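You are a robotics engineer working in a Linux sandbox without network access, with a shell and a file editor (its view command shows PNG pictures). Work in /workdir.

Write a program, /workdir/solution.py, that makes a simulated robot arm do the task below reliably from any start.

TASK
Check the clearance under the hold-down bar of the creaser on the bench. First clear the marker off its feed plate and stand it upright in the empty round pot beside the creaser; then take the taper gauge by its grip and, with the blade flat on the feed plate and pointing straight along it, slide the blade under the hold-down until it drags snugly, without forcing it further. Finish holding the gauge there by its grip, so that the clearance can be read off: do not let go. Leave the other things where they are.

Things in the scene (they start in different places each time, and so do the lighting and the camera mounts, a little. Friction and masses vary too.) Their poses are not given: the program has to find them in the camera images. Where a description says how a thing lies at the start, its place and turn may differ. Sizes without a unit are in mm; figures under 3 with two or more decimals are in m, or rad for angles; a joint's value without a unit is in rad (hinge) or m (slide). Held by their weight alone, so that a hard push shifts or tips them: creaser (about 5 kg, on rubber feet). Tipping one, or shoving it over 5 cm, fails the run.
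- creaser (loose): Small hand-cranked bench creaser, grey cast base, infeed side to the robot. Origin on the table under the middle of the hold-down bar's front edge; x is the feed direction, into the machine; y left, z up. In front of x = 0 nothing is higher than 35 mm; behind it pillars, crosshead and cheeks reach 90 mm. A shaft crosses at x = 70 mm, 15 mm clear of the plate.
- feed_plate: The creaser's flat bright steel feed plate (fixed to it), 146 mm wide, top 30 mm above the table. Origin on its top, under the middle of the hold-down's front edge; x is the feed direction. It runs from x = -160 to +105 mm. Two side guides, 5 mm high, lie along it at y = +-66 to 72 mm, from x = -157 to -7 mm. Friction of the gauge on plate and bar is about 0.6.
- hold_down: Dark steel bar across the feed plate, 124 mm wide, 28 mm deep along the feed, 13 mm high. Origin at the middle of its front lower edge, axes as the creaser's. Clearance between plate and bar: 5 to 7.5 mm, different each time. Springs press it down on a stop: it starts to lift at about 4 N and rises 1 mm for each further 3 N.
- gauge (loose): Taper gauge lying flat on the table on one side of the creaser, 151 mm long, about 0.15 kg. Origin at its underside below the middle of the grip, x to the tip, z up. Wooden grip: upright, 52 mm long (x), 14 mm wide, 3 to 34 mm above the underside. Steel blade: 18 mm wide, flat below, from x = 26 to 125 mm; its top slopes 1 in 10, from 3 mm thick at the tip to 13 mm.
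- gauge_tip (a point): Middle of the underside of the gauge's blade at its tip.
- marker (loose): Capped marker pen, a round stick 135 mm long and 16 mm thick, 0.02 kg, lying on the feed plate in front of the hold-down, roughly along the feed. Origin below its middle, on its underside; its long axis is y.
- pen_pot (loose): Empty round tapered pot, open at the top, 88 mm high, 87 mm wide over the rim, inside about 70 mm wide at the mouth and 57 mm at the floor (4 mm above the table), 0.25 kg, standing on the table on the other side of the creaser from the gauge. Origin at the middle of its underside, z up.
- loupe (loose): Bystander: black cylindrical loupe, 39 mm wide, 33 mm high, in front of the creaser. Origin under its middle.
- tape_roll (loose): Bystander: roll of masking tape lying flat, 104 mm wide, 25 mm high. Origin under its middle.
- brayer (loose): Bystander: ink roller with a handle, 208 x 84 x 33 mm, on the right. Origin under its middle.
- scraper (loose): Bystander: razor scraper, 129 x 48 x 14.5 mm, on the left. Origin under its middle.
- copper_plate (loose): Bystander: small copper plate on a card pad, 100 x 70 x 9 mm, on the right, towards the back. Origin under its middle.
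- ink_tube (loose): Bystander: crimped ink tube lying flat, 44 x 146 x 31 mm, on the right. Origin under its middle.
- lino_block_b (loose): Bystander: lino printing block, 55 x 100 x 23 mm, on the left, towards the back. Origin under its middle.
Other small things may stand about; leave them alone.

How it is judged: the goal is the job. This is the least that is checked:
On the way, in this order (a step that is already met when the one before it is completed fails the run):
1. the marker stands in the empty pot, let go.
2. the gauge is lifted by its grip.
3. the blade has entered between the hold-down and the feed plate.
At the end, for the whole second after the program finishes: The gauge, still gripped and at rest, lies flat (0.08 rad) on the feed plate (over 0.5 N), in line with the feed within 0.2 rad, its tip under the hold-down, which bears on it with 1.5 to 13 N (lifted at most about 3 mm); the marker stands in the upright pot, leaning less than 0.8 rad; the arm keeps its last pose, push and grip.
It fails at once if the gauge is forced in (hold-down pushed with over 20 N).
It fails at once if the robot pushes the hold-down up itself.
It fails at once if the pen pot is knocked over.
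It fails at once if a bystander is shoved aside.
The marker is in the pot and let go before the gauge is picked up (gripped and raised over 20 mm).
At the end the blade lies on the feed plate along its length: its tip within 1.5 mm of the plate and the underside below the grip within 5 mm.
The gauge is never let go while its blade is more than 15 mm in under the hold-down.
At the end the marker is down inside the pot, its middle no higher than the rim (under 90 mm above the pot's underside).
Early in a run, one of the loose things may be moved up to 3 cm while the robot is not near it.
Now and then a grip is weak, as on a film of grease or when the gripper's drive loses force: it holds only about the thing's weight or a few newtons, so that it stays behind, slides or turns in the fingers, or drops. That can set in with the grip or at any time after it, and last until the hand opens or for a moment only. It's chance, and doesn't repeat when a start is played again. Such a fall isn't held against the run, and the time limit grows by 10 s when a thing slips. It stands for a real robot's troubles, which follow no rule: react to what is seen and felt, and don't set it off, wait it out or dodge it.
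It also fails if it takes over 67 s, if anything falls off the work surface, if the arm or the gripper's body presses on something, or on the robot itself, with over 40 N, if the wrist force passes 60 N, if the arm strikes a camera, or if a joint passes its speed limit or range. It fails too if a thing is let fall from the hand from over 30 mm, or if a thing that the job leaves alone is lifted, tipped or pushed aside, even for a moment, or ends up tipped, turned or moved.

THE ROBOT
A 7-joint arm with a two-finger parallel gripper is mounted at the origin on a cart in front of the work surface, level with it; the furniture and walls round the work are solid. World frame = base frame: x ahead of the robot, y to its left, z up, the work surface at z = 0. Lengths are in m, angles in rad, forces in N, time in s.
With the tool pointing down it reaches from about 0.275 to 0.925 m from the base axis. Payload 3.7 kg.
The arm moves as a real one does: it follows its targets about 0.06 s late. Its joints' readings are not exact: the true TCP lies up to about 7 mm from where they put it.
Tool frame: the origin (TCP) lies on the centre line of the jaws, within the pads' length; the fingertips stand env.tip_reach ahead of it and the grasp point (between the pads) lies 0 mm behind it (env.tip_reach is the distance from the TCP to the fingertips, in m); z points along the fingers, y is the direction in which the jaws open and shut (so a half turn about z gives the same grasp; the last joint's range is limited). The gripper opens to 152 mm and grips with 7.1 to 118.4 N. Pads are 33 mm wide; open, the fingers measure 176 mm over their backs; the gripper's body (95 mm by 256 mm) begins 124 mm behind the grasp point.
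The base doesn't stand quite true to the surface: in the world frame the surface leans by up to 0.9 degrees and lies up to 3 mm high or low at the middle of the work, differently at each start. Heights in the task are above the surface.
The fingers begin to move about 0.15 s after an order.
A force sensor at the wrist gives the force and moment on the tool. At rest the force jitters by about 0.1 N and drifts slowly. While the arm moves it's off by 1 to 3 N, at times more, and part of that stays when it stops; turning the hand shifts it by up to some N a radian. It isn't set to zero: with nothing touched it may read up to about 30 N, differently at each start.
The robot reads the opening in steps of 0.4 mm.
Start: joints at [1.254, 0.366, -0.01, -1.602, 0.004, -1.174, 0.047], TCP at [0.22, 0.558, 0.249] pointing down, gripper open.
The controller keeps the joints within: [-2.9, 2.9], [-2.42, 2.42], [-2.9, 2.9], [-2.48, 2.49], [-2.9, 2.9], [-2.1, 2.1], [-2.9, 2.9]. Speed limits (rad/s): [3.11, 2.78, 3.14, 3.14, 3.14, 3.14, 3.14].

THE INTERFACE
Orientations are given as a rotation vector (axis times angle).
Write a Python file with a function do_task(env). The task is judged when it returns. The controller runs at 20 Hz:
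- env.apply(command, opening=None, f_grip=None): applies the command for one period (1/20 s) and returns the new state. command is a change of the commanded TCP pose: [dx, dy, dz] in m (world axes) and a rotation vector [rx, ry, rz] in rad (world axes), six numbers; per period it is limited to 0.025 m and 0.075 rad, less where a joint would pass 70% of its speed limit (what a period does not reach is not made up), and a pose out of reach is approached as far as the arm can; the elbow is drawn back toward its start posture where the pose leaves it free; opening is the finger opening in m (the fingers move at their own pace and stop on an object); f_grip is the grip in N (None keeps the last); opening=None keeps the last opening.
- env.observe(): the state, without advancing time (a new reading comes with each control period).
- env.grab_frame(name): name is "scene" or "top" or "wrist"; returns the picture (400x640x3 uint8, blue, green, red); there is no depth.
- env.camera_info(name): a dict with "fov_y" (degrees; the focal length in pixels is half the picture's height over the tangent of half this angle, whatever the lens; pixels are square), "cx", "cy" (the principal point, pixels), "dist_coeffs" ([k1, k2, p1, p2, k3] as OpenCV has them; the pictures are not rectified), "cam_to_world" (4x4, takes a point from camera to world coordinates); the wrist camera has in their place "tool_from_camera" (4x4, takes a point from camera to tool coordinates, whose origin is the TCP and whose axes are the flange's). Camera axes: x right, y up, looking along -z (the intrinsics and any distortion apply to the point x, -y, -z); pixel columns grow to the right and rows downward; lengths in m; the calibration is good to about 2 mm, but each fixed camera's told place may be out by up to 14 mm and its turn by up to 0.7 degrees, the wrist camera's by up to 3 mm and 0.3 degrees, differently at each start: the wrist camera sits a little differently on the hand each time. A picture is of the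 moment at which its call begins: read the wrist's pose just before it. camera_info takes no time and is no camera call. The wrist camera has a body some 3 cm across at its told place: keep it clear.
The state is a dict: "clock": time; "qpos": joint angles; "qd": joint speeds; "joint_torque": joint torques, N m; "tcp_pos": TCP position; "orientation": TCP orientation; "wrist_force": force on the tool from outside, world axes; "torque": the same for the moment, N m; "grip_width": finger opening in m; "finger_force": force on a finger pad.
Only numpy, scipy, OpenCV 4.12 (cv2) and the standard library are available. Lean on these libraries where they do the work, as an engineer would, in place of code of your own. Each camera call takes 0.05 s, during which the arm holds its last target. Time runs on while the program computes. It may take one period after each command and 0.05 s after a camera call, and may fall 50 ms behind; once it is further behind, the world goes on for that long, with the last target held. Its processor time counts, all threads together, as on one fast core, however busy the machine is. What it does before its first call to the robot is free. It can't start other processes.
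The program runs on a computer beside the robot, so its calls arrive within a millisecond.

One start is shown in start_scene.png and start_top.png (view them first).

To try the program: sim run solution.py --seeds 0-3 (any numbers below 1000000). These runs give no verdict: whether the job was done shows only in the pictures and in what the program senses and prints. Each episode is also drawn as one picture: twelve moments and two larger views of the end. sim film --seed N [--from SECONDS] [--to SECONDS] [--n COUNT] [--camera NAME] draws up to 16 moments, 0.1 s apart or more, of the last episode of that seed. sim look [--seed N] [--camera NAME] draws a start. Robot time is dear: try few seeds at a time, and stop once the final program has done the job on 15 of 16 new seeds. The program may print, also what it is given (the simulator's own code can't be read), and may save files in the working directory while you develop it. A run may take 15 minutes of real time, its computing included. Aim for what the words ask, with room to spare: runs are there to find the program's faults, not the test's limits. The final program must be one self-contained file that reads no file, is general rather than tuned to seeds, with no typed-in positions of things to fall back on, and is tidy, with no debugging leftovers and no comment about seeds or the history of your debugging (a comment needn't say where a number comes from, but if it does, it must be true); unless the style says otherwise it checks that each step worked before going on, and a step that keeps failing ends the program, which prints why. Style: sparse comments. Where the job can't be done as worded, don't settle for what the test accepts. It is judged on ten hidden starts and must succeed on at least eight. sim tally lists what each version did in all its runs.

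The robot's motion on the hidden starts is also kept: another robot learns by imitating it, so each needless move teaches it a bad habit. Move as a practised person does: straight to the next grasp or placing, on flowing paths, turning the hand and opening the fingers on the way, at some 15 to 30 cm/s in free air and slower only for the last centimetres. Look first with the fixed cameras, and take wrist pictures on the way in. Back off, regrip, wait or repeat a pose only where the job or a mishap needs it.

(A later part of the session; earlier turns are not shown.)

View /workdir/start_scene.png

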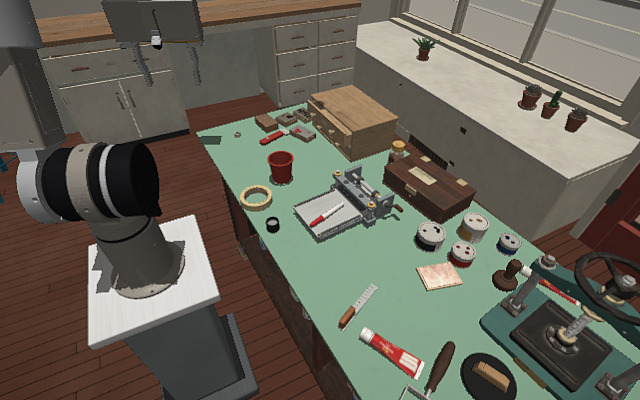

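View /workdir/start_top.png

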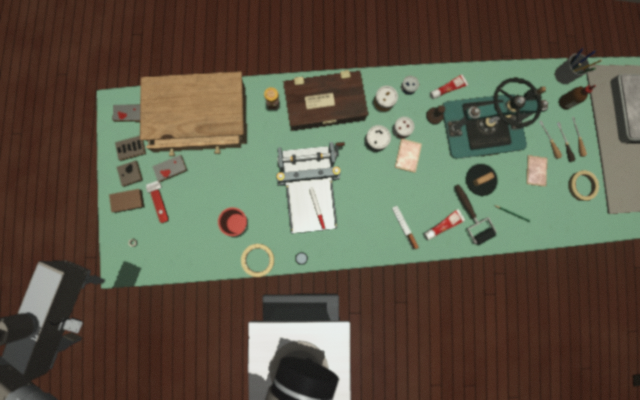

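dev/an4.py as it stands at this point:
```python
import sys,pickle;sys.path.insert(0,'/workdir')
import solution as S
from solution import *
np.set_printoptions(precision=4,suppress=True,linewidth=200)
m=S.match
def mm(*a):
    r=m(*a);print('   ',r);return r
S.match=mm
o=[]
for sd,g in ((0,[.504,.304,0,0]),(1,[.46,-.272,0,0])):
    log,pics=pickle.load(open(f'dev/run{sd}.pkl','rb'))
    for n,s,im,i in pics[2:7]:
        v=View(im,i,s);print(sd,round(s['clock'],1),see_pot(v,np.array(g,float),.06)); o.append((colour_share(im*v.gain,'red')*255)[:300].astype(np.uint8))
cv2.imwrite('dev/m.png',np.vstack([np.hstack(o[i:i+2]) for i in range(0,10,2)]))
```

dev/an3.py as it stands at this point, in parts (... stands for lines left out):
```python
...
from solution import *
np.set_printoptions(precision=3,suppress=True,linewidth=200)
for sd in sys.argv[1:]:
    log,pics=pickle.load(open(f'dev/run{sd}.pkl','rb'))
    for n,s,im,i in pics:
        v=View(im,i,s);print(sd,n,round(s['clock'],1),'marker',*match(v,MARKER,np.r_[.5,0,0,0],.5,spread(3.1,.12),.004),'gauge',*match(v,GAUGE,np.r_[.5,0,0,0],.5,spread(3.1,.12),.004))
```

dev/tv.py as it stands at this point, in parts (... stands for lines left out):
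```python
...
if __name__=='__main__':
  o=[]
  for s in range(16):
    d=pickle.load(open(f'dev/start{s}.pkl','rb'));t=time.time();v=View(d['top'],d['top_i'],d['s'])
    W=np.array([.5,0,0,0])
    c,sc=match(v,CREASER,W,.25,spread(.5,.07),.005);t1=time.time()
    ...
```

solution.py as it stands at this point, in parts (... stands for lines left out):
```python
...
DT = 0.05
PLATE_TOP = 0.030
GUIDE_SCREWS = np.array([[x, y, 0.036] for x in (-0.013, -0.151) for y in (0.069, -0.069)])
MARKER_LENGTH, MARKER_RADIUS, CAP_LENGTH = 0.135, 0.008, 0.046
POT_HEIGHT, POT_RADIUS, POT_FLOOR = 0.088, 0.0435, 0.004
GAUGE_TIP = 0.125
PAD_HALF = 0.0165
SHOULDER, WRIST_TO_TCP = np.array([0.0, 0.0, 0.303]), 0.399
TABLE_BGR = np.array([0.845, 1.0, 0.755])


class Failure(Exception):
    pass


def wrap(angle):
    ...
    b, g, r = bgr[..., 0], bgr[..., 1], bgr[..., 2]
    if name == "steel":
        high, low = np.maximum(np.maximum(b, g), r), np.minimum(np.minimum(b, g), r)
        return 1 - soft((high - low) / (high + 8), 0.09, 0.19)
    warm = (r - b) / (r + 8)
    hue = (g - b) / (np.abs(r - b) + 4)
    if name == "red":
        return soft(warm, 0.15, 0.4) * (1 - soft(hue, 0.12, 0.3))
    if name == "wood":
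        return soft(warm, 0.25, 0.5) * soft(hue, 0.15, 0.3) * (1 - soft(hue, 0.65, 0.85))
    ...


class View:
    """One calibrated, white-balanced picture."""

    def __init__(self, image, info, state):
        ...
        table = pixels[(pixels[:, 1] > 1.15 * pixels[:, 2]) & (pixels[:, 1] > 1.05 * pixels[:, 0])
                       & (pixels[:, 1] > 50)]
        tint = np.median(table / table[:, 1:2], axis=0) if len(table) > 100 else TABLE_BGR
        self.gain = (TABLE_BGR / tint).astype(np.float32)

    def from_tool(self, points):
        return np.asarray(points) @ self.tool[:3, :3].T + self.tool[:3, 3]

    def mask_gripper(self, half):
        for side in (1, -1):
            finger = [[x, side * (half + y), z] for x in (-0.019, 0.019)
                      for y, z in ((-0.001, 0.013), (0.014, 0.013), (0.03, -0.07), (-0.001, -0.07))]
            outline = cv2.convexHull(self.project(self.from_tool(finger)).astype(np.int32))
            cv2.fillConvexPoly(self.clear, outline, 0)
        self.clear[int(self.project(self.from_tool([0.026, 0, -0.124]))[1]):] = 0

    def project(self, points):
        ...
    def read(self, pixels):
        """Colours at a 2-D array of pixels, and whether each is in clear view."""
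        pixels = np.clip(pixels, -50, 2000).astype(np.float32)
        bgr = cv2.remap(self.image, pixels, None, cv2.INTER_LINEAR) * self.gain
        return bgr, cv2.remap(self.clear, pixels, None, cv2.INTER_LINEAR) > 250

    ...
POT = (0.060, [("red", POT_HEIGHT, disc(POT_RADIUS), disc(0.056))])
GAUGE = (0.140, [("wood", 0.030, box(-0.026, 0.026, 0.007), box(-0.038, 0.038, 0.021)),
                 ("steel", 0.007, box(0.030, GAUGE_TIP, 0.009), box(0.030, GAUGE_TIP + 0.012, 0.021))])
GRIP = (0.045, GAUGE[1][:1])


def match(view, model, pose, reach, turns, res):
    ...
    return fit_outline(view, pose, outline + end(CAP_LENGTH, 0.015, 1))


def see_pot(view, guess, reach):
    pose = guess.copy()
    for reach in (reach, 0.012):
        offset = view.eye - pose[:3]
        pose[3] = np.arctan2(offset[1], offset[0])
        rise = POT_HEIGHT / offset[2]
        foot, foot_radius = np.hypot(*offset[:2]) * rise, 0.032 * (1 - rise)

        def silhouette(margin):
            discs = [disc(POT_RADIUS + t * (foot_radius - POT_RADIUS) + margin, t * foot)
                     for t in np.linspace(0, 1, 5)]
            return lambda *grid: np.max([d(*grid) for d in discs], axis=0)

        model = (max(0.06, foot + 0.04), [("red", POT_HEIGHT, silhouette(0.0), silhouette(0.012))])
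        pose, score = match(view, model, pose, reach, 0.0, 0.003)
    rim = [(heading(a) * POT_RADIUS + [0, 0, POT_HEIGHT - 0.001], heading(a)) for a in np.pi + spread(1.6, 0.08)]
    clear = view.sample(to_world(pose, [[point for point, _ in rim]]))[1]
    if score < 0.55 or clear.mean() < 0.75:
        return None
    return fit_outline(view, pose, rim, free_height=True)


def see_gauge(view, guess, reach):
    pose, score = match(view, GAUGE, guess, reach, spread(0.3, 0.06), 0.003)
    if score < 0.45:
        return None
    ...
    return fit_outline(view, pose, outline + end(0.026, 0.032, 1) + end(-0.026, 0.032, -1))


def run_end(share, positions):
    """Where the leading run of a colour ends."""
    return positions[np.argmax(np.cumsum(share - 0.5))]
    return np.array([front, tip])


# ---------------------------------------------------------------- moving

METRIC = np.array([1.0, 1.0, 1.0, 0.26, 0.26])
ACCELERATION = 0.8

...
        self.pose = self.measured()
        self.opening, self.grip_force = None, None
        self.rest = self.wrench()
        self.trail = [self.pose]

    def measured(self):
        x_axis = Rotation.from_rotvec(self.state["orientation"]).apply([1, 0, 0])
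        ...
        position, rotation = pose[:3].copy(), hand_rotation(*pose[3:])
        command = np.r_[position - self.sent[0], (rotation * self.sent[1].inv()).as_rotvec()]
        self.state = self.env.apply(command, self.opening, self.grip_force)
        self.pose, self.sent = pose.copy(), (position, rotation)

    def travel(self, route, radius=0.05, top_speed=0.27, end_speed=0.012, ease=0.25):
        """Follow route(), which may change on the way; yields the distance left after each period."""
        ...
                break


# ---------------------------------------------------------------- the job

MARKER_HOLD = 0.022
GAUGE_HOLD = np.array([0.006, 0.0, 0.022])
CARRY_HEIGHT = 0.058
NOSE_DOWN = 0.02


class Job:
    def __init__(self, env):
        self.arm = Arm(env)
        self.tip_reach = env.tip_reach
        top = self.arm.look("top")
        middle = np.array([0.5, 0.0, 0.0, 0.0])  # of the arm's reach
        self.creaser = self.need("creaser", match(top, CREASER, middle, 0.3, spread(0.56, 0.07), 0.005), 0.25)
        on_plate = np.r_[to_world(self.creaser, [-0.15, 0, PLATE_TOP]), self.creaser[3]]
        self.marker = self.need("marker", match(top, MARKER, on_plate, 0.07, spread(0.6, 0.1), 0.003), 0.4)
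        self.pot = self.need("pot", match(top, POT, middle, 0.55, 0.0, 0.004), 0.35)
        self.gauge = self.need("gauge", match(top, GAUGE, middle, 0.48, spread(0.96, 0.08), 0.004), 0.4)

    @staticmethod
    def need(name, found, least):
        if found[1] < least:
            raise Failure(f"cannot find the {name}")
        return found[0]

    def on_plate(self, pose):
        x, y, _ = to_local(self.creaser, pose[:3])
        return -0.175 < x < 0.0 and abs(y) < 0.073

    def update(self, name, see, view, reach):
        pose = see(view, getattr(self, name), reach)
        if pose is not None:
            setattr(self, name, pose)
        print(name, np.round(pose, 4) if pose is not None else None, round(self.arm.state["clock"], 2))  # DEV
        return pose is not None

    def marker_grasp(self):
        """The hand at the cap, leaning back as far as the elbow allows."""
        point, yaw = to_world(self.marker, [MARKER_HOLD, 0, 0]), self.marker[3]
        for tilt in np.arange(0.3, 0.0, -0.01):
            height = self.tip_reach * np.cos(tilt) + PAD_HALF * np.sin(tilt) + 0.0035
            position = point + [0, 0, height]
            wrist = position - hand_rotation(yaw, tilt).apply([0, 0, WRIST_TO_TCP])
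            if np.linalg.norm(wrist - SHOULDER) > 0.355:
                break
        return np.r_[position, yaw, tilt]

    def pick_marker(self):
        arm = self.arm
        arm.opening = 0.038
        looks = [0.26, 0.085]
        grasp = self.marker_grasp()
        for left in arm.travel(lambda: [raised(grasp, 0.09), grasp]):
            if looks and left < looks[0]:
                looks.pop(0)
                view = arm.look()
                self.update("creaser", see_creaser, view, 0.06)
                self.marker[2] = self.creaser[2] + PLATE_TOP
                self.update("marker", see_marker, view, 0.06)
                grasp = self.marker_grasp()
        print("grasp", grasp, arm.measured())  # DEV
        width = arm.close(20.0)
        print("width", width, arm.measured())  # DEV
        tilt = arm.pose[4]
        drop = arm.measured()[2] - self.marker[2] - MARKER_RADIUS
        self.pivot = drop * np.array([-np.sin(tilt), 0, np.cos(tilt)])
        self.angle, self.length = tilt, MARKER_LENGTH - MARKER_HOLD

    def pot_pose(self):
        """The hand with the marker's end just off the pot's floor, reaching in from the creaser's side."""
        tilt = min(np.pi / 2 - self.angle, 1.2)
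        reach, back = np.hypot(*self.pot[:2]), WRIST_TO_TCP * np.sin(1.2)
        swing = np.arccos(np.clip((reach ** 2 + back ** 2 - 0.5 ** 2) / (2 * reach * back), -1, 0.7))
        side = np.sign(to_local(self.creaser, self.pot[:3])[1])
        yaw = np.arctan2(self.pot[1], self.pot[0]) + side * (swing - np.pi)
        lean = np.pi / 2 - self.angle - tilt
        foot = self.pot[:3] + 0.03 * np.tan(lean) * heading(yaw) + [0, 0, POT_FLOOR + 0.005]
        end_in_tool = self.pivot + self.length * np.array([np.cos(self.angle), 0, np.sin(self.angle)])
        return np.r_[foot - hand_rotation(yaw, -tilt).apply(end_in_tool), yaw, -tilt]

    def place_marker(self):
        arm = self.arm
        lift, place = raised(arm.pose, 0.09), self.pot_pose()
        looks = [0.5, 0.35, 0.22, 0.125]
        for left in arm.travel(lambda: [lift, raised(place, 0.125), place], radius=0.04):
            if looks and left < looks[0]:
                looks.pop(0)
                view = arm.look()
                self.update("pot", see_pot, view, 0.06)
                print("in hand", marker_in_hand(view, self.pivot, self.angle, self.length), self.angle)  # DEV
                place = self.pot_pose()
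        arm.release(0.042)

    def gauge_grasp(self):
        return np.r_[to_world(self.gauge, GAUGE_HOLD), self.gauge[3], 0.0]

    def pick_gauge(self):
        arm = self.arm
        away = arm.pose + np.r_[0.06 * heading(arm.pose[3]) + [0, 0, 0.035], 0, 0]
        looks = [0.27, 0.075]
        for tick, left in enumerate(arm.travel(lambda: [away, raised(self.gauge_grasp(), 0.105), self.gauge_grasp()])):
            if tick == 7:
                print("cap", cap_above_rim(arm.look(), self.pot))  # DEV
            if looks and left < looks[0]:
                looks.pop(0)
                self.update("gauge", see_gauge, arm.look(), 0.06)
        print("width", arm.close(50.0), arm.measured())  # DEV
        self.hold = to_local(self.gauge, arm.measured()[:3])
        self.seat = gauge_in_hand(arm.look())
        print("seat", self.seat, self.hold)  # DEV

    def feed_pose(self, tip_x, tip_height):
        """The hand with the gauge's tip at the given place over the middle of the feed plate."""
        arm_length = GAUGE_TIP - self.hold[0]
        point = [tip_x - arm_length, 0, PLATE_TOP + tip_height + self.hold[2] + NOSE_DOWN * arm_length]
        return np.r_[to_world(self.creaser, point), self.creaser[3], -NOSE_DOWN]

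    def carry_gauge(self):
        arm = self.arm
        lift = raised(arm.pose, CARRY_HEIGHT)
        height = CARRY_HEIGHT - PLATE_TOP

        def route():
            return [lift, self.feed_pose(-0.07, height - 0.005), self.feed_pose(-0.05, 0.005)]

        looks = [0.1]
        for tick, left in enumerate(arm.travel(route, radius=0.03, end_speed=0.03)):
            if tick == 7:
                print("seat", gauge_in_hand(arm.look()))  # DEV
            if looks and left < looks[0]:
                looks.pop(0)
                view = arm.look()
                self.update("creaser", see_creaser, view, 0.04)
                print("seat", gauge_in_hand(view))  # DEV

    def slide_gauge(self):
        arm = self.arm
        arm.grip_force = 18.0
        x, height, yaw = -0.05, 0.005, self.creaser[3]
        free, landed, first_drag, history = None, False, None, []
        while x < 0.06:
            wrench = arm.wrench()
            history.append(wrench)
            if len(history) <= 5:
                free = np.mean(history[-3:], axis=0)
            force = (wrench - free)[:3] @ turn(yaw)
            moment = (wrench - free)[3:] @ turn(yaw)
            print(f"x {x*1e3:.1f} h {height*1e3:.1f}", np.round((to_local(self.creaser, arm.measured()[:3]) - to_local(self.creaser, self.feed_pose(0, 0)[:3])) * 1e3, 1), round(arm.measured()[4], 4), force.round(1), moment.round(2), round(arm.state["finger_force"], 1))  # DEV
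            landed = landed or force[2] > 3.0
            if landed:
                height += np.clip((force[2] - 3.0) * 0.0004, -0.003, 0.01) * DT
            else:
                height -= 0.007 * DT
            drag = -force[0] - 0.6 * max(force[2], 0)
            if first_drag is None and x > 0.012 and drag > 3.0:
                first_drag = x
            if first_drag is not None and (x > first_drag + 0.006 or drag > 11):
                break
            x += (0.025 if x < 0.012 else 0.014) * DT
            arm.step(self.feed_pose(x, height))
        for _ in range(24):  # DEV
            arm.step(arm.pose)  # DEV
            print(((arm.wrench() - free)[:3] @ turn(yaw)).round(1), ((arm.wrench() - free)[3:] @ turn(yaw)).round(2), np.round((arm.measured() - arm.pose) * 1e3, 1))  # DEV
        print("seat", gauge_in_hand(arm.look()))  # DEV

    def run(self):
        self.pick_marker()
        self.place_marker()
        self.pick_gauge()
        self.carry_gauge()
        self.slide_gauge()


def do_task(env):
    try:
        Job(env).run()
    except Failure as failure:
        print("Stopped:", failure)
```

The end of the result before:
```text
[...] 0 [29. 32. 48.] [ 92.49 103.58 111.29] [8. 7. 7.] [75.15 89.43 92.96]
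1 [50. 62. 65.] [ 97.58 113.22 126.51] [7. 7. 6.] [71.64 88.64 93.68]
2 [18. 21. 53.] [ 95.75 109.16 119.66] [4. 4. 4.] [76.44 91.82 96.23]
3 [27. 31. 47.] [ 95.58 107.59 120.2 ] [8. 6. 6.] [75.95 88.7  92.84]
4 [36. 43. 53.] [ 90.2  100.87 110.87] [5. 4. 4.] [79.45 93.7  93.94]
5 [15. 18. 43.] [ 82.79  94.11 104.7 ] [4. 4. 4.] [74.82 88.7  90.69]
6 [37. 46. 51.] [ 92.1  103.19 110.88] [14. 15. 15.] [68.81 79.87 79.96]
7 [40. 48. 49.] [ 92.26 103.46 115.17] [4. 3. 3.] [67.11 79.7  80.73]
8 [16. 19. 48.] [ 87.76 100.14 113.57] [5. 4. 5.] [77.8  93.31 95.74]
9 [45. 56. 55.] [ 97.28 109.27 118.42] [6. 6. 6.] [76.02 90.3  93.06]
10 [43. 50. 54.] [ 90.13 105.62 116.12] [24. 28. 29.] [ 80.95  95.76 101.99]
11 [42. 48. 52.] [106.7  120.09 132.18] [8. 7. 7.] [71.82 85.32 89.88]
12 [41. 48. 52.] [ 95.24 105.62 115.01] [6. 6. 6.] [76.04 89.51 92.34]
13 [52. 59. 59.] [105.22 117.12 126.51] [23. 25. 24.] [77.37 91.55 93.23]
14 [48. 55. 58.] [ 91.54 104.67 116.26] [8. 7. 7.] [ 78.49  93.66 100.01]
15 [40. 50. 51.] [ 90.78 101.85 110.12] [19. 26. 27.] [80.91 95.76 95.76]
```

```bash
cd /workdir; cp solution.py dev/v1.py; python3 - <<'E'
s=open('solution.py').read()
def rep(a,b):
    global s
    assert s.count(a)==1,a
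    s=s.replace(a,b)
rep("CAP_LENGTH = 0.135, 0.008, 0.046","CAP_LENGTH = 0.135, 0.0075, 0.046")
rep('''TABLE_BGR = np.array([0.845, 1.0, 0.755])


class Failure(Exception):
    pass
''','''JOINT_RANGE = np.array([2.9, 2.42, 2.9, 2.48, 2.9, 2.1, 2.9])
JOINT_SPEED = np.array([3.11, 2.78, 3.14, 3.14, 3.14, 3.14, 3.14])
TABLE_BGR = np.array([0.84, 1.0, 0.75])


class Failure(Exception):
    """The job cannot go on."""


class Mishap(Exception):
    """A step went wrong and can be tried again."""
''')
rep("(high - low) / (high + 8), 0.09, 0.19)","(high - low) / (high + 20), 0.09, 0.19)")
rep("(1 - soft(hue, 0.12, 0.3))","(1 - soft(hue, 0.14, 0.32))")
rep('''"""One calibrated, white-balanced picture."""''','''"""One calibrated picture, read with its tint and glare taken out."""''')
rep('''        self.gain = (TABLE_BGR / tint).astype(np.float32)
''','''        gain = TABLE_BGR / tint
        gain[1] = (gain[0] * gain[2]) ** 0.25
        mean = pixels.mean(axis=0)
        self.gain = gain.astype(np.float32)
        self.glare = (0.7 * mean * min(np.percentile((pixels / mean).min(axis=1), 0.3), 0.35)).astype(np.float32)
''')
rep('''    def mask_gripper(self, half):
        for side in (1, -1):
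            finger = [[x, side * (half + y), z] for x in (-0.019, 0.019)
                      for y, z in ((-0.001, 0.013), (0.014, 0.013), (0.03, -0.07), (-0.001, -0.07))]
            outline = cv2.convexHull(self.project(self.from_tool(finger)).astype(np.int32))
            cv2.fillConvexPoly(self.clear, outline, 0)
''','''    def mask(self, tool_points):
        outline = cv2.convexHull(self.project(self.from_tool(tool_points)).astype(np.int32))
        cv2.fillConvexPoly(self.clear, outline, 0)

    def mask_gripper(self, half):
        for side in (1, -1):
            self.mask([[x, side * (half + y), z] for x in (-0.019, 0.019)
                       for y, z in ((-0.001, 0.013), (0.012, 0.013), (0.024, -0.07), (-0.001, -0.07))])
''')
rep("bgr = cv2.remap(self.image, pixels, None, cv2.INTER_LINEAR) * self.gain","bgr = np.maximum(cv2.remap(self.image, pixels, None, cv2.INTER_LINEAR) - self.glare, 0) * self.gain")
a=s.index('def see_pot(');b=s.index('def see_gauge(')
s=s[:a]+'''def see_pot(view, guess, reach):
    pose = guess.copy()
    for reach in (reach, 0.012):
        offset = view.eye - pose[:3]
        pose[3] = np.arctan2(offset[1], offset[0])
        rise = POT_HEIGHT / offset[2]
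        foot, foot_radius = np.hypot(*offset[:2]) * rise, 0.031 * (1 - rise)

        def silhouette(margin):
            discs = [disc(POT_RADIUS + margin)] + [disc(0.039 + t * (foot_radius - 0.039) + margin, t * foot)
                                                   for t in np.linspace(0.2, 1, 5)]
            return lambda *grid: np.max([d(*grid) for d in discs], axis=0)

        model = (max(0.06, foot + 0.04), [("red", POT_HEIGHT, silhouette(0.0), silhouette(0.012))])
        pose, score = match(view, model, pose, reach, 0.0, 0.003)
    rim = [(heading(a) * POT_RADIUS + [0, 0, POT_HEIGHT - 0.001], heading(a))
           for a in spread(np.pi, 0.08) if foot * np.cos(a) + foot_radius < POT_RADIUS - 0.004]
    clear = view.sample(to_world(pose, [[point for point, _ in rim]]))[1]
    if score < 0.4 or clear.mean() < 0.5:
        return None
    return fit_outline(view, pose, rim, free_height=clear.mean() > 0.7)


'''+s[b:]
a=s.index('def run_end(');b=s.index('# ---------------------------------------------------------------- moving')
s=s[:a]+'''def find_marker(view, near):
    """The marker lying anywhere in view: its pose and score."""
    pose, _ = match(view, LONE_CAP, near, 0.42, spread(1.5, 0.15), 0.004)
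    centre = to_world(pose, [CAP_LENGTH / 2, 0, 0])
    along, across = np.meshgrid(np.linspace(0.055, 0.125, 15), [-0.015, 0.0, 0.015])
    options = []
    for yaw in (pose[3], pose[3] + np.pi):
        guess = np.r_[centre - CAP_LENGTH / 2 * heading(yaw), yaw]
        found, score = match(view, MARKER, guess, 0.01, spread(0.3, 0.05), 0.002)
        left, body, right = np.log(view.sample(to_world(found, np.dstack([along, across, 0 * along + 0.009])))[0] + 10)
        contrast = np.median(np.minimum(np.abs(body - left).sum(axis=1), np.abs(body - right).sum(axis=1)))
        options.append((score + 0.3 * min(contrast, 0.5), score, found))
    _, score, found = max(options, key=lambda option: option[0])
    return found, score


def marker_in_pot(view, pot):
    """Whether the white body shows in the pot's mouth or, from the side, the cap above its rim."""
    offset = pot[:3] + [0, 0, POT_HEIGHT] - view.eye
    facing = np.r_[pot[:3], np.arctan2(offset[1], offset[0])]
    if -offset[2] < 0.35 * np.hypot(*offset[:2]):
        y, z = np.meshgrid(spread(0.064, 0.002), np.arange(0.106, 0.146, 0.002))
        bgr, clear = view.sample(to_world(facing, np.dstack([0 * y, y, z])))
        if (colour_share(bgr, "red") * clear).sum() > 12:
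            return True
    x, y = np.meshgrid(*[spread(0.032, 0.002)] * 2)
    bgr, clear = view.sample(to_world(facing, np.dstack([x, y, 0 * x + POT_HEIGHT])))
    mouth = clear & (np.hypot(x, y) < 0.032)
    return 25 < (colour_share(bgr, "steel") * mouth).sum() < 0.5 * mouth.sum()


def run_end(share, positions):
    """Where the leading run of a colour ends."""
    return positions[np.argmax(np.cumsum(share - 0.5))]


def centre_strip(view, depth, xs):
    """Mean colours along the tool's x axis, at a depth along its z axis."""
    x, y = np.meshgrid(xs, np.linspace(-0.002, 0.002, 5))
    return view.sample(view.from_tool(np.dstack([x, y, 0 * x + depth])))[0].mean(axis=0)


def marker_in_hand(view, pivot, angle, length):
    """The held marker's angle from the tool's x axis and its length beyond the pivot."""
    def row(x, z):
        return view.project(view.from_tool(np.stack([x, 0 * x, z + 0 * x], -1)))[..., 1]

    xs = np.arange(0.0, 0.15, 0.0005)
    bgr = centre_strip(view, 0.0, xs)
    cap_end = run_end(colour_share(bgr, "red") * (xs < 0.05), xs)
    beyond = xs > cap_end + 0.002
    body_end = run_end(colour_share(bgr, "steel")[beyond], xs[beyond])
    angles, lengths = np.meshgrid(np.arange(-0.3, 1.6, 0.02), np.arange(0.098, 0.136, 0.001))
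    cos, sin = np.cos(angles), np.sin(angles)
    miss = sum((row(pivot[0] + along * cos + MARKER_RADIUS * sin, pivot[2] + along * sin - MARKER_RADIUS * cos)
                - row(seen, 0.0)) ** 2
               for along, seen in ((lengths - MARKER_LENGTH + CAP_LENGTH, cap_end), (lengths, body_end)))
    best = np.unravel_index(np.argmin(miss), miss.shape)
    if angles[best] < angle - 0.15:  # gravity does not turn it this way: something grey lies behind it
        return angle, length
    return (angles[best] if angles[best] > angle + 0.2 else angle), lengths[best]


def gauge_in_hand(view):
    """Where along the tool's x axis the grip's front and the blade's tip appear."""
    near = np.arange(-0.024, 0.05, 0.00025)
    front = run_end(colour_share(centre_strip(view, 0.009, near), "wood"), near)
    far = np.arange(front + 0.002, 0.16, 0.00025)
    return front, run_end(colour_share(centre_strip(view, 0.019, far), "steel"), far)


'''+s[b:]
rep("GRIP = (0.045, GAUGE[1][:1])","GRIP = (0.045, GAUGE[1][:1])\nLONE_CAP = (0.070, [MARKER[1][0], (\"red\", 0.009, box(0.01, 0.036, 0.005), box(-0.02, CAP_LENGTH + 0.02, 0.014))])")
rep("METRIC = np.array([1.0, 1.0, 1.0, 0.26, 0.26])","METRIC = np.array([1.0, 1.0, 1.0, 0.23, 0.23])")
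rep('''        self.trail = [self.pose]
''','''        self.stride = np.zeros(5)
        self.limited = False
''')
rep('''        self.pose, self.sent = pose.copy(), (position, rotation)
''','''        self.stride, self.pose, self.sent = pose - self.pose, pose.copy(), (position, rotation)
        self.limited |= bool((np.abs(self.state["qpos"]) > JOINT_RANGE - 0.02).any()
                             or (np.abs(self.state["qd"]) > 0.66 * JOINT_SPEED).any())

    def wait(self, periods):
        for _ in range(periods):
            self.step(self.pose)

    def brake(self):
        for _ in range(3):
            self.step(self.pose + 0.5 * self.stride)

    def resync(self):
        """At a joint's limit the controller drops part of a command: carry on from where the arm is."""
        if self.limited:
            self.wait(6)
            pose = self.measured()
            pose[3] = self.pose[3] + wrap(pose[3] - self.pose[3])
            self.pose, self.sent = pose, (pose[:3].copy(), Rotation.from_rotvec(self.state["orientation"]))
            self.limited = False
''')
a=s.index('# ---------------------------------------------------------------- the job')
s=s[:a]+'''# ---------------------------------------------------------------- the job

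TRIES = 4
MARKER_HOLD = 0.025  # from the cap's end
STEEPEST_TILT = 1.2  # keeps the wrist camera above the creaser
GAUGE_HOLD = np.array([0.003, 0.0, 0.022])
CARRY_HEIGHT = 0.056
NOSE_DOWN = 0.022
LANDING_X, LANDING_HEIGHT = -0.052, 0.007
FRICTION = 0.6
HEEL_FORCE, DRAG_FORCE, MOST_DRAG = 6.5, 3.0, 12.0
SNUG_DEPTH = 0.006  # past the first drag


class Job:
    def __init__(self, env):
        self.arm = Arm(env)
        self.tip_reach = env.tip_reach
        self.top = top = self.arm.look("top")
        middle = np.array([0.5, 0.0, 0.0, 0.0])  # of the arm's reach
        self.creaser = self.need("creaser", match(top, CREASER, middle, 0.3, spread(0.56, 0.07), 0.005), 0.25)
        on_plate = np.r_[to_world(self.creaser, [-0.15, 0, PLATE_TOP]), self.creaser[3]]
        self.marker = self.need("marker", match(top, MARKER, on_plate, 0.07, spread(0.6, 0.1), 0.003), 0.4)
        self.pot = self.need("pot", match(top, POT, middle, 0.55, 0.0, 0.004), 0.35)
        self.gauge = self.need("gauge", match(top, GAUGE, middle, 0.48, spread(0.96, 0.08), 0.004), 0.4)
        self.pivot, self.angle, self.length = None, None, None
        self.hold, self.seat = None, None
        self.tip_gap = 0.0035

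    @staticmethod
    def need(name, found, least):
        if found[1] < least:
            raise Failure(f"cannot find the {name}")
        return found[0]

    def update(self, name, see, view, reach=0.06):
        pose = see(view, getattr(self, name), reach)
        if pose is not None:
            setattr(self, name, pose)
        print(name, np.round(pose, 4) if pose is not None else None, round(self.arm.state["clock"], 2))  # DEV
        return pose is not None

    def on_plate(self, point):
        x, y, _ = to_local(self.creaser, point[:3])
        return -0.17 < x < 0.0 and abs(y) < 0.073

    def reachable_yaw(self, pose):
        bearing = np.arctan2(pose[1], pose[0])
        turned = wrap(pose[3] - bearing)
        if abs(turned) > 2.6:
            turned = np.copysign(2.6, turned if abs(self.arm.pose[3] - bearing) < 1.0 else self.arm.pose[3] - bearing)
        return bearing + turned

    def check_held(self, name):
        if self.arm.state["grip_width"] < 0.007:
            raise Mishap(f"the {name} is not in the fingers")

    def approach(self, name, aim, hover, looks, observe, via=(), watch=None, **options):
        """Go down to aim() from above, looking at the given distances from it on the way."""
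        arm = self.arm
        for _ in range(3):
            goal, due = aim(), list(looks)
            for period, left in enumerate(arm.travel(lambda: [*via, raised(goal, hover), goal], **options)):
                if watch:
                    watch(period)
                if left < 0.012 and arm.jolt()[2] > 3.0:
                    print("touch", left)  # DEV
                    arm.move(raised(arm.pose, arm.measured()[2] - arm.pose[2] + 0.001), end_speed=0.04)
                    return
                if period > 5 and np.linalg.norm(arm.jolt()) > 12.0:
                    print("bump", left)  # DEV
                    arm.move(raised(arm.pose, 0.05), end_speed=0.1)
                    break
                if due and left < due[0]:
                    due = [distance for distance in due if distance <= left]
                    before, seen, goal = goal, observe(arm.look()), aim()
                    if not due and (not seen or arm.limited or np.abs((goal - before) * METRIC).max() > 0.013):
                        print("redo", seen, arm.limited, goal - before)  # DEV
                        arm.brake()
                        break
            else:
                return
            arm.move(raised(goal, hover), end_speed=0.05)
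            arm.resync()
            via, looks = (), [np.inf]
        raise Mishap(f"cannot line up with the {name}")

    def rise_to_look(self, height, sideways=0.0):
        arm = self.arm
        x, y, z, yaw, _ = arm.pose
        z = max(z, self.creaser[2] + height)
        above = np.array([max(x, 0.38), y + sideways, z, np.clip(yaw, -0.8, 0.8), 0.0])
        arm.move(raised(arm.pose, z - arm.pose[2]), above, end_speed=0.05)
        arm.resync()

    # ------------------------------------------------------------ marker

    def marker_grasp(self):
        """The hand at the cap, leaning back as far as the elbow allows."""
        point, yaw = to_world(self.marker, [MARKER_HOLD, 0, 0]), self.reachable_yaw(self.marker)
        for tilt in np.arange(0.22, 0.0, -0.01):
            position = point + [0, 0, self.tip_reach * np.cos(tilt) + PAD_HALF * np.sin(tilt) + self.tip_gap]
            wrist = position - hand_rotation(yaw, tilt).apply([0, 0, WRIST_TO_TCP])
            if np.linalg.norm(wrist - SHOULDER) > 0.355:
                break
        return np.r_[position, yaw, tilt]

    def pick_marker(self):
        arm, views = self.arm, []

        def observe(view):
            views.append(view)
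            self.update("creaser", see_creaser, view)
            on_plate = self.on_plate(to_world(self.marker, [MARKER_LENGTH / 2, 0, 0]))
            self.marker[2] = self.creaser[2] + on_plate * PLATE_TOP
            return self.update("marker", see_marker, view)

        arm.opening = 0.038
        self.approach("marker", self.marker_grasp, 0.1, [0.26, 0.09], observe)
        self.update("pot", see_pot, views[-1])
        width = arm.close(20.0)
        print("width", width, arm.measured() - arm.pose)  # DEV
        if not 0.009 < width < 0.02:
            self.tip_gap = max(self.tip_gap - 0.002, 0.0)
            raise Mishap("the fingers missed the marker")
        tilt = arm.pose[4]
        self.pivot = (arm.measured()[2] - self.marker[2] - MARKER_RADIUS) * np.array([-np.sin(tilt), 0, np.cos(tilt)])
        self.angle, self.length = tilt, MARKER_LENGTH - MARKER_HOLD

    def marker_end(self):
        return self.pivot + self.length * np.array([np.cos(self.angle), 0, np.sin(self.angle)])

    def pot_pose(self):
        """The hand with the marker's end just off the pot's floor, reaching in from the creaser's side."""
        tilt = min(np.pi / 2 - self.angle, STEEPEST_TILT)
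        reach, back, wrist_reach = np.hypot(*self.pot[:2]), WRIST_TO_TCP * np.sin(STEEPEST_TILT), 0.5
        swing = np.arccos(np.clip((reach ** 2 + back ** 2 - wrist_reach ** 2) / (2 * reach * back), -1, 0.7))
        side = np.sign(to_local(self.creaser, self.pot[:3])[1])
        yaw = np.arctan2(self.pot[1], self.pot[0]) + side * (swing - np.pi)
        lean = np.pi / 2 - self.angle - tilt
        foot = self.pot[:3] + 0.03 * np.tan(lean) * heading(yaw) + [0, 0, POT_FLOOR + 0.005]
        return np.r_[foot - hand_rotation(yaw, -tilt).apply(self.marker_end()), yaw, -tilt]

    def place_marker(self):
        arm, sightings = self.arm, []

        def observe(view):
            self.angle, self.length = marker_in_hand(view, self.pivot, self.angle, self.length)
            print("in hand", round(self.angle, 2), round(self.length, 3))  # DEV
            view.mask([point + [x, y, 0] for point in (self.pivot, self.marker_end())
                       for x in (-0.003, 0.003) for y in (-0.011, 0.011)])
            sightings.append(self.update("pot", see_pot, view))
            return any(sightings)

        height = 0.14 if self.on_plate(arm.pose) else 0.2
        lift = raised(arm.pose, self.creaser[2] + height - arm.pose[2])
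        self.approach("pot", self.pot_pose, 0.13, [0.4, 0.27, 0.135], observe, via=[lift],
                      watch=lambda period: self.check_held("marker"), radius=0.04, ease=0.3)
        arm.release(0.042)

    def seek_marker(self):
        """Find the marker after a mishap; True if it is in the pot."""
        arm = self.arm
        arm.brake()
        if 0.007 < arm.state["grip_width"] < 0.02 and arm.pose[2] > self.marker[2] + 0.04:
            raise Failure("cannot bring the held marker to the pot")
        arm.release(0.038)
        if np.linalg.norm(arm.pose[:2] - self.marker[:2]) < 0.05 and see_marker(arm.look(), self.marker, 0.03) is not None:
            return False
        for sideways in (0.0, -np.copysign(0.25, arm.pose[1]), np.copysign(0.4, arm.pose[1])):
            self.rise_to_look(0.22, sideways)
            wrist = arm.look()
            if self.update("pot", see_pot, wrist) and marker_in_pot(wrist, self.pot):
                return True
            for view in (wrist, arm.look("top")):
                pose, score = find_marker(view, np.array([0.55, arm.pose[1], self.creaser[2], 0.0]))
                print("find", pose, score)  # DEV
                if score > 0.68:
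                    self.marker = pose
                    return False
        raise Failure("cannot find the marker")

    # ------------------------------------------------------------ gauge

    def gauge_grasp(self):
        return np.r_[to_world(self.gauge, GAUGE_HOLD), self.reachable_yaw(self.gauge), 0.0]

    def pick_gauge(self, via=(), watch=None):
        arm = self.arm

        def observe(view):
            return self.update("gauge", see_grip if self.on_plate(self.gauge) else see_gauge, view)

        arm.opening = 0.042
        offset = arm.pose - self.gauge_grasp()
        hover = 0.105 if np.hypot(*offset[:2]) > 0.02 else max(offset[2], 0.002)
        self.approach("gauge", self.gauge_grasp, hover, [0.22, 0.08], observe, via, watch)
        width = arm.close(40.0)
        self.hold = to_local(self.gauge, arm.measured()[:3])
        self.seat = gauge_in_hand(arm.look())
        print("width", width, "seat", self.seat, self.hold)  # DEV
        if not 0.011 < width < 0.0165:
            raise Mishap("the fingers are not on the gauge's grip")

    def feed_pose(self, x, height, pitch=NOSE_DOWN, y=0.0):
        """The hand with the gauge's tip at the given place over the feed plate."""
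        length = GAUGE_TIP - self.hold[0]
        point = [x - length, y, PLATE_TOP + height + self.hold[2] + pitch * length]
        return np.r_[to_world(self.creaser, point), self.creaser[3], -pitch]

    def gauge_below_hand(self, z):
        pose = self.arm.measured()
        return np.r_[pose[:2] - self.hold[0] * heading(pose[3])[:2], z, pose[3]]

    def tip_on_plate(self):
        return to_local(self.creaser, to_world(self.gauge_below_hand(0.0), [GAUGE_TIP, 0, 0]))

    def carry_gauge(self):
        arm, start = self.arm, self.arm.pose.copy()
        tip_x, tip_y, _ = self.tip_on_plate()
        side, from_plate = np.sign(tip_y), self.on_plate(self.gauge)
        lift = raised(start, 0.016 if from_plate else CARRY_HEIGHT)
        skirt = tip_x > -0.03 and abs(tip_y) > 0.16
        droop = 0.0

        def route():
            height = CARRY_HEIGHT - PLATE_TOP + droop
            beside = [self.feed_pose(-0.045, height, y=side * 0.14)] if skirt else []
            over = [] if from_plate else [self.feed_pose(LANDING_X - 0.016, height - 0.003, y=side * 0.055)]
            return [lift, *beside, *over, self.feed_pose(LANDING_X - 0.014, LANDING_HEIGHT + 0.007),
                    self.feed_pose(LANDING_X, LANDING_HEIGHT)]

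        crossing = from_plate
        for period, _ in enumerate(arm.travel(route, radius=0.035, end_speed=0.025)):
            self.check_held("gauge")
            if period > 8 and np.linalg.norm(arm.jolt()) > 12.0:
                arm.move(raised(arm.pose - 5 * arm.stride, 0.01), end_speed=0.05)
                self.set_gauge_down(start)
                raise Mishap("the gauge struck something")
            near = abs(self.tip_on_plate()[1]) < 0.14 and period > 6
            weak = arm.state["finger_force"] < 0.5 * arm.grip_force
            if not crossing and (near or weak or period % 12 == 6):
                view = arm.look()
                front, tip = gauge_in_hand(view)
                droop = max(droop, 2.6 * (self.seat[1] - tip))
                print("seat", front, tip, droop, weak)  # DEV
                if weak or abs(front - self.seat[0]) > 0.006 or droop > (0.008 if period <= 6 else 0.025):
                    arm.brake()
                    self.set_gauge_down(start)
                    raise Mishap("the gauge slipped in the fingers")
                if near:
                    crossing, arm.grip_force = True, 15.0
                    self.update("creaser", see_creaser, view, 0.04)
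        arm.resync()

    def table_is_free(self, pose):
        x, y = np.meshgrid(np.arange(-0.05, 0.17, 0.005), spread(0.045, 0.005))
        bgr = self.top.sample(to_world(pose, np.dstack([x, y, 0 * x])))[0]
        return (bgr[..., 1] > 1.12 * bgr[..., 2]).mean() > 0.99

    def set_gauge_down(self, start):
        """Lay the gauge on the nearest free spot on the way back to where it was picked up."""
        arm = self.arm
        if self.on_plate(arm.pose) and abs(self.tip_on_plate()[1]) < 0.05:
            spot = np.r_[arm.pose[:2], self.creaser[2] + PLATE_TOP + self.hold[2], arm.pose[3], 0.0]
        else:
            back = [np.r_[arm.pose[:2], start[2], arm.pose[3], 0.0] * (1 - t) + start * t for t in np.linspace(0, 1, 20)]
            spot = next((p for p in back if self.table_is_free(np.r_[p[:2], 0.0, p[3]])), start)
        above = raised(spot, arm.pose[2] - spot[2])
        for left in arm.travel(lambda: [above, raised(spot, -0.002)], radius=0.015, top_speed=0.2, ease=0.35):
            if left < spot[2] + 0.04 and abs(arm.stride[2]) > np.hypot(*arm.stride[:2]):
                arm.grip_force = 10.0
            if left < 0.03 and arm.jolt()[2] > 6.0:
                break

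    def slide_gauge(self):
        """Land the blade tip first, flatten it, and feed it in until it drags; returns the tip's depth."""
        arm = self.arm
        arm.grip_force = 15.0
        x, height, pitch = LANDING_X, LANDING_HEIGHT, NOSE_DOWN
        forces, drags = [], []
        flat, first_drag, slip, checked = False, None, 0.0, -0.012
        while True:
            self.check_held("gauge")
            forces.append(arm.wrench()[:3] @ turn(self.creaser[3]))
            force = forces[-1] - np.median(forces[:7], axis=0)
            tip = self.tip_on_plate()[0] - slip
            heel = force[2] > HEEL_FORCE and len(forces) > 4
            drags.append(-force[0] - FRICTION * force[2])
            if tip < 0.008:
                idle_drag = np.median(drags[-15:])
            drag = min(drags[-2:]) - idle_drag
            print(f"x {x*1e3:.1f} tip {tip*1e3:.1f} h {height*1e3:.1f} {(arm.measured()[2]-arm.pose[2])*1e3:.1f} p {pitch:.3f}", force.round(1), round(drag, 1), flat)  # DEV

            if heel:  # the heel bears down stiffly: ease it up about the tip
                pitch += 0.003 if flat else 0.005
                flat = True
            elif flat:
                height -= 0.0002 * DT
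            else:
                height -= (0.004 if force[2] > 1.3 or height < 0 else 0.009) * DT
            if height < -0.013 or pitch > NOSE_DOWN + 0.07:
                raise Mishap("the gauge does not settle on the feed plate")

            if first_drag is None and drag > DRAG_FORCE and not heel:
                if tip < 0.008:
                    raise Mishap("the blade caught on the hold-down's edge")
                first_drag = tip
            snug = first_drag is not None and (tip > first_drag + SNUG_DEPTH or (drag > MOST_DRAG and not heel))
            if snug or tip + slip > checked + 0.016:
                if snug:
                    arm.wait(3)
                checked, slipped = tip + slip, self.seat[0] - gauge_in_hand(arm.look())[0]
                print("slip", slipped)  # DEV
                if slipped > 0.007:
                    raise Mishap("the gauge slides back in the fingers")
                if snug and slipped < slip + 0.002:
                    force = arm.wrench()[:3] @ turn(self.creaser[3]) - np.median(forces[:7], axis=0)
                    print("final", force, -force[0] - FRICTION * force[2] - idle_drag)  # DEV
                    if -force[0] - FRICTION * force[2] - idle_drag > DRAG_FORCE:
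                        return tip
                    first_drag = None
                if slipped > slip + 0.002:
                    slip = slipped
            if tip > 0.062:
                raise Mishap("the hold-down does not bear on the blade")
            x += (0.024 if first_drag is None else 0.014) * (1.0 if flat or tip < -0.012 else 0.15) * DT
            arm.step(self.feed_pose(x, height, pitch))

    def withdraw_gauge(self):
        """Draw the blade clear of the hold-down, so that the fingers may open."""
        arm = self.arm
        arm.grip_force = 60.0
        for _ in range(8):
            slip = self.seat[0] - gauge_in_hand(arm.look())[0]
            depth = self.tip_on_plate()[0] - slip
            if depth < -0.008:
                return
            if slip < -0.012:
                break
            back = min(depth + 0.014, 0.012 if depth > 0.015 else 0.03)
            arm.move(arm.pose + np.r_[-back * heading(self.creaser[3]) + [0, 0, 0.0003], 0, 0], end_speed=0.03)
        raise Failure("the gauge is stuck under the hold-down")

    def seek_gauge(self):
        """Open the fingers and find the gauge again."""
        arm = self.arm
        arm.brake()
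        if self.hold is not None:
            on_plate = self.on_plate(arm.pose)
            self.gauge = self.gauge_below_hand(self.creaser[2] + PLATE_TOP if on_plate else self.gauge[2])
            if 0.007 < arm.state["grip_width"] < 0.02 and on_plate:
                self.withdraw_gauge()
                self.gauge = self.gauge_below_hand(self.gauge[2])
        self.hold = None
        arm.release(0.042)
        if self.update("gauge", see_grip if self.on_plate(self.gauge) else see_gauge, arm.look(), 0.03):
            return
        for sideways in (0.0, -np.copysign(0.2, arm.pose[1])):
            self.rise_to_look(0.16, sideways)
            view = arm.look()
            pose, score = match(view, GAUGE, np.r_[self.gauge[:2], self.creaser[2], 0.0], 0.2, spread(3.1, 0.1), 0.004)
            print("find", pose, score)  # DEV
            if score > 0.55:
                self.gauge = pose
                return
            middle = np.r_[to_world(self.creaser, [-0.09, 0, PLATE_TOP]), self.creaser[3]]
            pose, score = match(view, GRIP, middle, 0.09, spread(1.5, 0.1), 0.002)
            print("find", pose, score)  # DEV
            if score > 0.55 and self.on_plate(pose):
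                self.gauge = pose
                return
        raise Failure("cannot find the gauge lying flat")

    # ------------------------------------------------------------ sequence

    def clear_marker(self):
        """Put the marker in the pot and, if it is seen there while leaving, go on to grip the gauge."""
        arm = self.arm

        def watch(period):
            if period == 7 and not self.stowed:
                self.stowed = marker_in_pot(arm.look(), self.pot)
                if not self.stowed:
                    raise Mishap("the marker is not in the pot")

        self.pick_marker()
        self.place_marker()
        away = arm.pose + np.r_[0.06 * heading(arm.pose[3]) + [0, 0, 0.035], 0, 0]
        self.pick_gauge([away], watch)

    def run(self):
        self.stowed, mishaps = False, {False: 0, True: 0}
        while True:
            try:
                if self.stowed:
                    self.pick_gauge()
                else:
                    self.clear_marker()
                self.carry_gauge()
                depth = self.slide_gauge()
                print(f"The gauge drags snugly with its tip {depth * 1000:.0f} mm in.")
                return
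            except Mishap as mishap:
                print(f"At {self.arm.state['clock']:.1f} s: {mishap}.")
                mishaps[self.stowed] += 1
                if mishaps[self.stowed] == TRIES:
                    raise Failure(f"{mishap}, after {TRIES} tries") from None
            if self.stowed:
                self.seek_gauge()
            else:
                self.stowed = self.seek_marker()


def do_task(env):
    try:
        Job(env).run()
    except Failure as failure:
        print(f"Stopped: {failure}.")
'''
open('solution.py','w').write(s)
E
sed -i "s/; o.append.*//; /imwrite/d" dev/an4.py; python3 dev/an4.py | grep -v '^  '; python3 dev/an4.py | grep -o '), 0\.[0-9][0-9]' | tr '\n' ' '; OMP_NUM_THREADS=1 python3 dev/tv.py | cut -c1-150 | head -16
cat > dev/an3.py <<'E'
import sys,pickle,time;sys.path.insert(0,'/workdir')
from solution import *
np.set_printoptions(precision=3,suppress=True,linewidth=200)
for sd in sys.argv[1:]:
    log,pics=pickle.load(open(f'dev/run{sd}.pkl','rb'))
    for n,s,im,i in pics:
        v=View(im,i,s);t=time.time();print(sd,n,round(s['clock'],1),'marker',*find_marker(v,np.r_[.55,0,0,0]),round(time.time()-t,2),gauge_in_hand(v) if n=='wrist' and s['clock']>12 else '')
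for s in range(16):
    d=pickle.load(open(f'dev/start{s}.pkl','rb'));print(s,*find_marker(View(d['top'],d['top_i'],d['s']),np.r_[.55,0.1,0,0]))
E
python3 dev/an3.py 0 1
```

```text
0 2.8 [ 0.487   0.3022  0.0052 -1.527 ]
0 5.4 None
0 6.0 [ 0.4948  0.3296 -0.     -1.2134]
0 6.5 [ 0.4984  0.3227  0.0071 -1.3603]
0 7.0 [ 0.4993  0.3231  0.0075 -1.5511]
1 3.2 [ 0.4648 -0.2841  0.0009  1.9807]
1 5.5 [ 0.4554 -0.3101 -0.0031  1.2808]
1 6.1 [ 0.4551 -0.3113 -0.0013  1.1995]
1 6.6 [ 0.459  -0.3167 -0.0003  1.1244]
1 7.1 [ 0.4575 -0.3099  0.0015  1.3432]
), 0.76 ), 0.76 ), 0.67 ), 0.67 ), 0.66 ), 0.67 ), 0.52 ), 0.56 ), 0.69 ), 0.68 ), 0.79 ), 0.78 ), 0.81 ), 0.81 ), 0.79 ), 0.83 ), 0.77 ), 0.83 ), 0.75 ), 0.71 0 [ 0.64  0.05  0.   -0.22] 0.62 [-0.1578  0.0075] 0.2 0.81 [0.504 0.304] 0.88 [ 0.464 -0.324  0.    -0.56 ] 0.74 [0.056 0.034 0.042 0.197]
1 [ 0.51  -0.025  0.     0.2  ] 0.59 [-0.1647  0.003 ] -0.1 0.83 [ 0.46  -0.272] 0.9 [ 0.372  0.244  0.    -0.16 ] 0.73 [0.058 0.036 0.042 0.21 ]
2 [ 0.54 -0.05  0.   -0.15] 0.61 [-0.157   0.0262] -0.2 0.85 [0.588 0.432] 0.78 [ 0.416 -0.26   0.    -0.4  ] 0.77 [0.054 0.032 0.041 0.214]
3 [ 0.535 -0.025  0.     0.06 ] 0.6 [-0.1702  0.0132] -0.2 0.79 [0.54 0.3 ] 0.9 [ 0.44 -0.3   0.   -0.24] 0.74 [0.055 0.024 0.036 0.144]
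4 [ 0.545 -0.005  0.    -0.15 ] 0.56 [-0.1598  0.0046] -0.1 0.78 [0.496 0.36 ] 0.75 [ 0.408 -0.28   0.    -0.48 ] 0.72 [0.026 0.015 0.021 0.103]
5 [ 0.58  -0.025  0.    -0.08 ] 0.53 [-0.1659  0.0108] -0.2 0.79 [0.528 0.312] 0.9 [ 0.468 -0.252  0.    -0.4  ] 0.73 [0.024 0.015 0.019 0.106]
6 [ 0.51  -0.045  0.    -0.01 ] 0.53 [-0.1531  0.015 ] -0.1 0.82 [0.512 0.22 ] 0.8 [ 0.448 -0.332  0.     0.48 ] 0.72 [0.025 0.015 0.022 0.108]
7 [ 0.58 -0.09  0.   -0.08] 0.57 [-0.1659  0.0108] 0.1 0.84 [ 0.404 -0.22 ] 0.92 [ 0.536  0.236  0.    -0.4  ] 0.72 [0.029 0.017 0.029 0.207]
8 [ 0.55 -0.07  0.    0.13] 0.45 [-0.1563 -0.0022] -0.1 0.72 [0.556 0.3  ] 0.89 [ 0.432 -0.328  0.    -0.16 ] 0.7 [0.052 0.031 0.039 0.217]
9 [ 0.635 -0.005  0.     0.13 ] 0.58 [-0.1585  0.0041] 0.2 0.78 [0.524 0.196] 0.92 [ 0.392 -0.296  0.    -0.48 ] 0.7 [0.058 0.034 0.047 0.23 ]
10 [ 0.61   0.065  0.    -0.08 ] 0.59 [-0.1642 -0.0102] 0.1 0.8 [0.44  0.244] 0.9 [ 0.364 -0.24   0.    -0.16 ] 0.64 [0.047 0.027 0.037 0.243]
11 [ 0.52  -0.125  0.    -0.15 ] 0.58 [-0.1643  0.0343] -0.2 0.86 [ 0.424 -0.332] 0.91 [ 0.532  0.288  0.    -0.4  ] 0.7 [0.054 0.029 0.034 0.215]
12 [ 0.54  -0.045  0.    -0.15 ] 0.54 [-0.1623  0.0012] -0.2 0.78 [ 0.468 -0.332] 0.92 [0.424 0.392 0.    0.48 ] 0.71 [0.052 0.03  0.061 0.228]
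13 [ 0.63 -0.01  0.   -0.08] 0.61 [-0.1651  0.0379] -0.2 0.77 [ 0.544 -0.228] 0.89 [0.416 0.228 0.    0.56 ] 0.68 [0.053 0.031 0.035 0.226]
14 [0.61  0.045 0.    0.13 ] 0.62 [-0.1631 -0.0074] 0.1 0.8 [ 0.556 -0.212] 0.94 [ 0.388  0.232  0.    -0.24 ] 0.73 [0.05  0.027 0.041 0.24 ]
15 [ 0.58   0.065  0.    -0.22 ] 0.52 [-0.1597 -0.0114] -0.1 0.77 [ 0.416 -0.328] 0.75 [0.404 0.328 0.    0.16 ] 0.7 [0.049 0.031 0.039 0.217]
0 top 0.0 marker [ 0.492  0.094  0.    -0.   ] 0.8545451164245605 0.22 
0 wrist 2.1 marker [ 0.48   0.078  0.    -0.05 ] 0.8934309482574463 0.2 
0 wrist 2.8 marker [ 0.474  0.092  0.    -0.1  ] 0.879417359828949 0.16 
0 wrist 5.4 marker [ 0.522  0.306  0.    -2.892] 0.36734721064567566 0.11 
0 wrist 6.0 marker [0.517 0.299 0.    2.992] 0.47961002588272095 0.12 
0 wrist 6.5 marker [0.422 0.414 0.    1.6  ] 0.7508130669593811 0.11 
0 wrist 7.0 marker [ 0.534  0.364  0.    -2.242] 0.31747955083847046 0.11 
0 wrist 8.7 marker [0.522 0.304 0.    3.092] 0.2794407904148102 0.11 
0 wrist 10.8 marker [ 0.321 -0.254  0.     1.942] 0.5516078472137451 0.11 
0 wrist 11.6 marker [ 0.618 -0.412  0.    -1.6  ] 0.16608376801013947 0.11 
0 wrist 12.8 marker [ 0.422 -0.344  0.    -0.15 ] 0.21729843318462372 0.11 (np.float64(0.02050000000000004), np.float64(0.11950000000000013))
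0 wrist 13.2 marker [ 0.472 -0.276  0.    -1.05 ] 0.21797865629196167 0.11 (np.float64(0.02050000000000004), np.float64(0.11950000000000013))
0 wrist 14.6 marker [ 0.522  0.306  0.    -2.892] 0.4123515486717224 0.11 (np.float64(0.02050000000000004), np.float64(0.11950000000000013))
0 wrist 20.2 marker [ 0.508  0.092  0.    -0.15 ] 0.4380302429199219 0.12 (np.float64(0.02025000000000004), np.float64(0.15975000000000017))
1 top 0.0 marker [ 0.348 -0.056  0.     0.1  ] 0.8560683727264404 0.12 
1 wrist 2.4 marker [ 0.352 -0.09   0.     0.1  ] 0.9161445498466492 0.11 
1 wrist 3.2 marker [ 0.348 -0.07   0.     0.1  ] 0.874385416507721 0.12 
1 wrist 5.5 marker [ 0.306 -0.174  0.     0.55 ] 0.8229620456695557 0.11 
1 wrist 6.1 marker [ 0.276 -0.35   0.     0.9  ] 0.788979709148407 0.11 
1 wrist 6.6 marker [ 0.747 -0.373  0.     1.742] 0.41656267642974854 0.11 
1 wrist 7.1 marker [ 0.488 -0.365  0.     2.092] 0.32467910647392273 0.11 
1 wrist 8.9 marker [ 0.482 -0.284  0.     3.092] 0.2849741280078888 0.11 
1 wrist 11.0 marker [0.416 0.412 0.    0.3  ] 0.22489340603351593 0.17 
1 wrist 11.8 marker [ 0.589  0.46   0.    -1.392] 0.4635698199272156 0.22 
1 wrist 13.0 marker [0.44  0.412 0.    1.3  ] 0.41316214203834534 0.17 (np.float64(0.02075000000000004), np.float64(0.12000000000000013))
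1 wrist 13.5 marker [0.438 0.414 0.    1.2  ] 0.36139625310897827 0.12 (np.float64(0.02075000000000004), np.float64(0.12000000000000013))
1 wrist 14.5 marker [ 0.426 -0.28   0.     0.1  ] 0.33786651492118835 0.11 (np.float64(0.02175000000000004), np.float64(0.15975000000000017))
1 wrist 20.5 marker [ 0.484 -0.328  0.    -2.392] 0.36429715156555176 0.12 (np.float64(0.02125000000000004), np.float64(0.15975000000000017))
0 [ 0.492  0.094  0.    -0.   ] 0.8533966541290283
1 [ 0.348 -0.056  0.     0.1  ] 0.8572402596473694
2 [ 0.388  0.     0.    -0.35 ] 0.8818966150283813
3 [ 0.364 -0.022  0.    -0.1  ] 0.8251594305038452
4 [ 0.388  0.024  0.    -0.3  ] 0.8184599876403809
5 [ 0.418  0.002  0.    -0.35 ] 0.8135994076728821
6 [ 0.356 -0.028  0.    -0.1  ] 0.8312085866928101
7 [ 0.416 -0.068  0.     0.05 ] 0.8573499321937561
8 [ 0.396 -0.094  0.     0.05 ] 0.7718036770820618
9 [ 0.48  -0.022  0.     0.35 ] 0.808732807636261
10 [ 0.448  0.072  0.    -0.   ] 0.8456640243530273
11 [ 0.364 -0.068  0.    -0.4  ] 0.8990917801856995
12 [ 0.382 -0.02   0.    -0.3  ] 0.8156533241271973
13 [ 0.47   0.044  0.    -0.35 ] 0.8026579022407532
14 [0.454 0.016 0.    0.3  ] 0.8221325278282166
15 [ 0.422  0.09   0.    -0.2  ] 0.8142102360725403
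```

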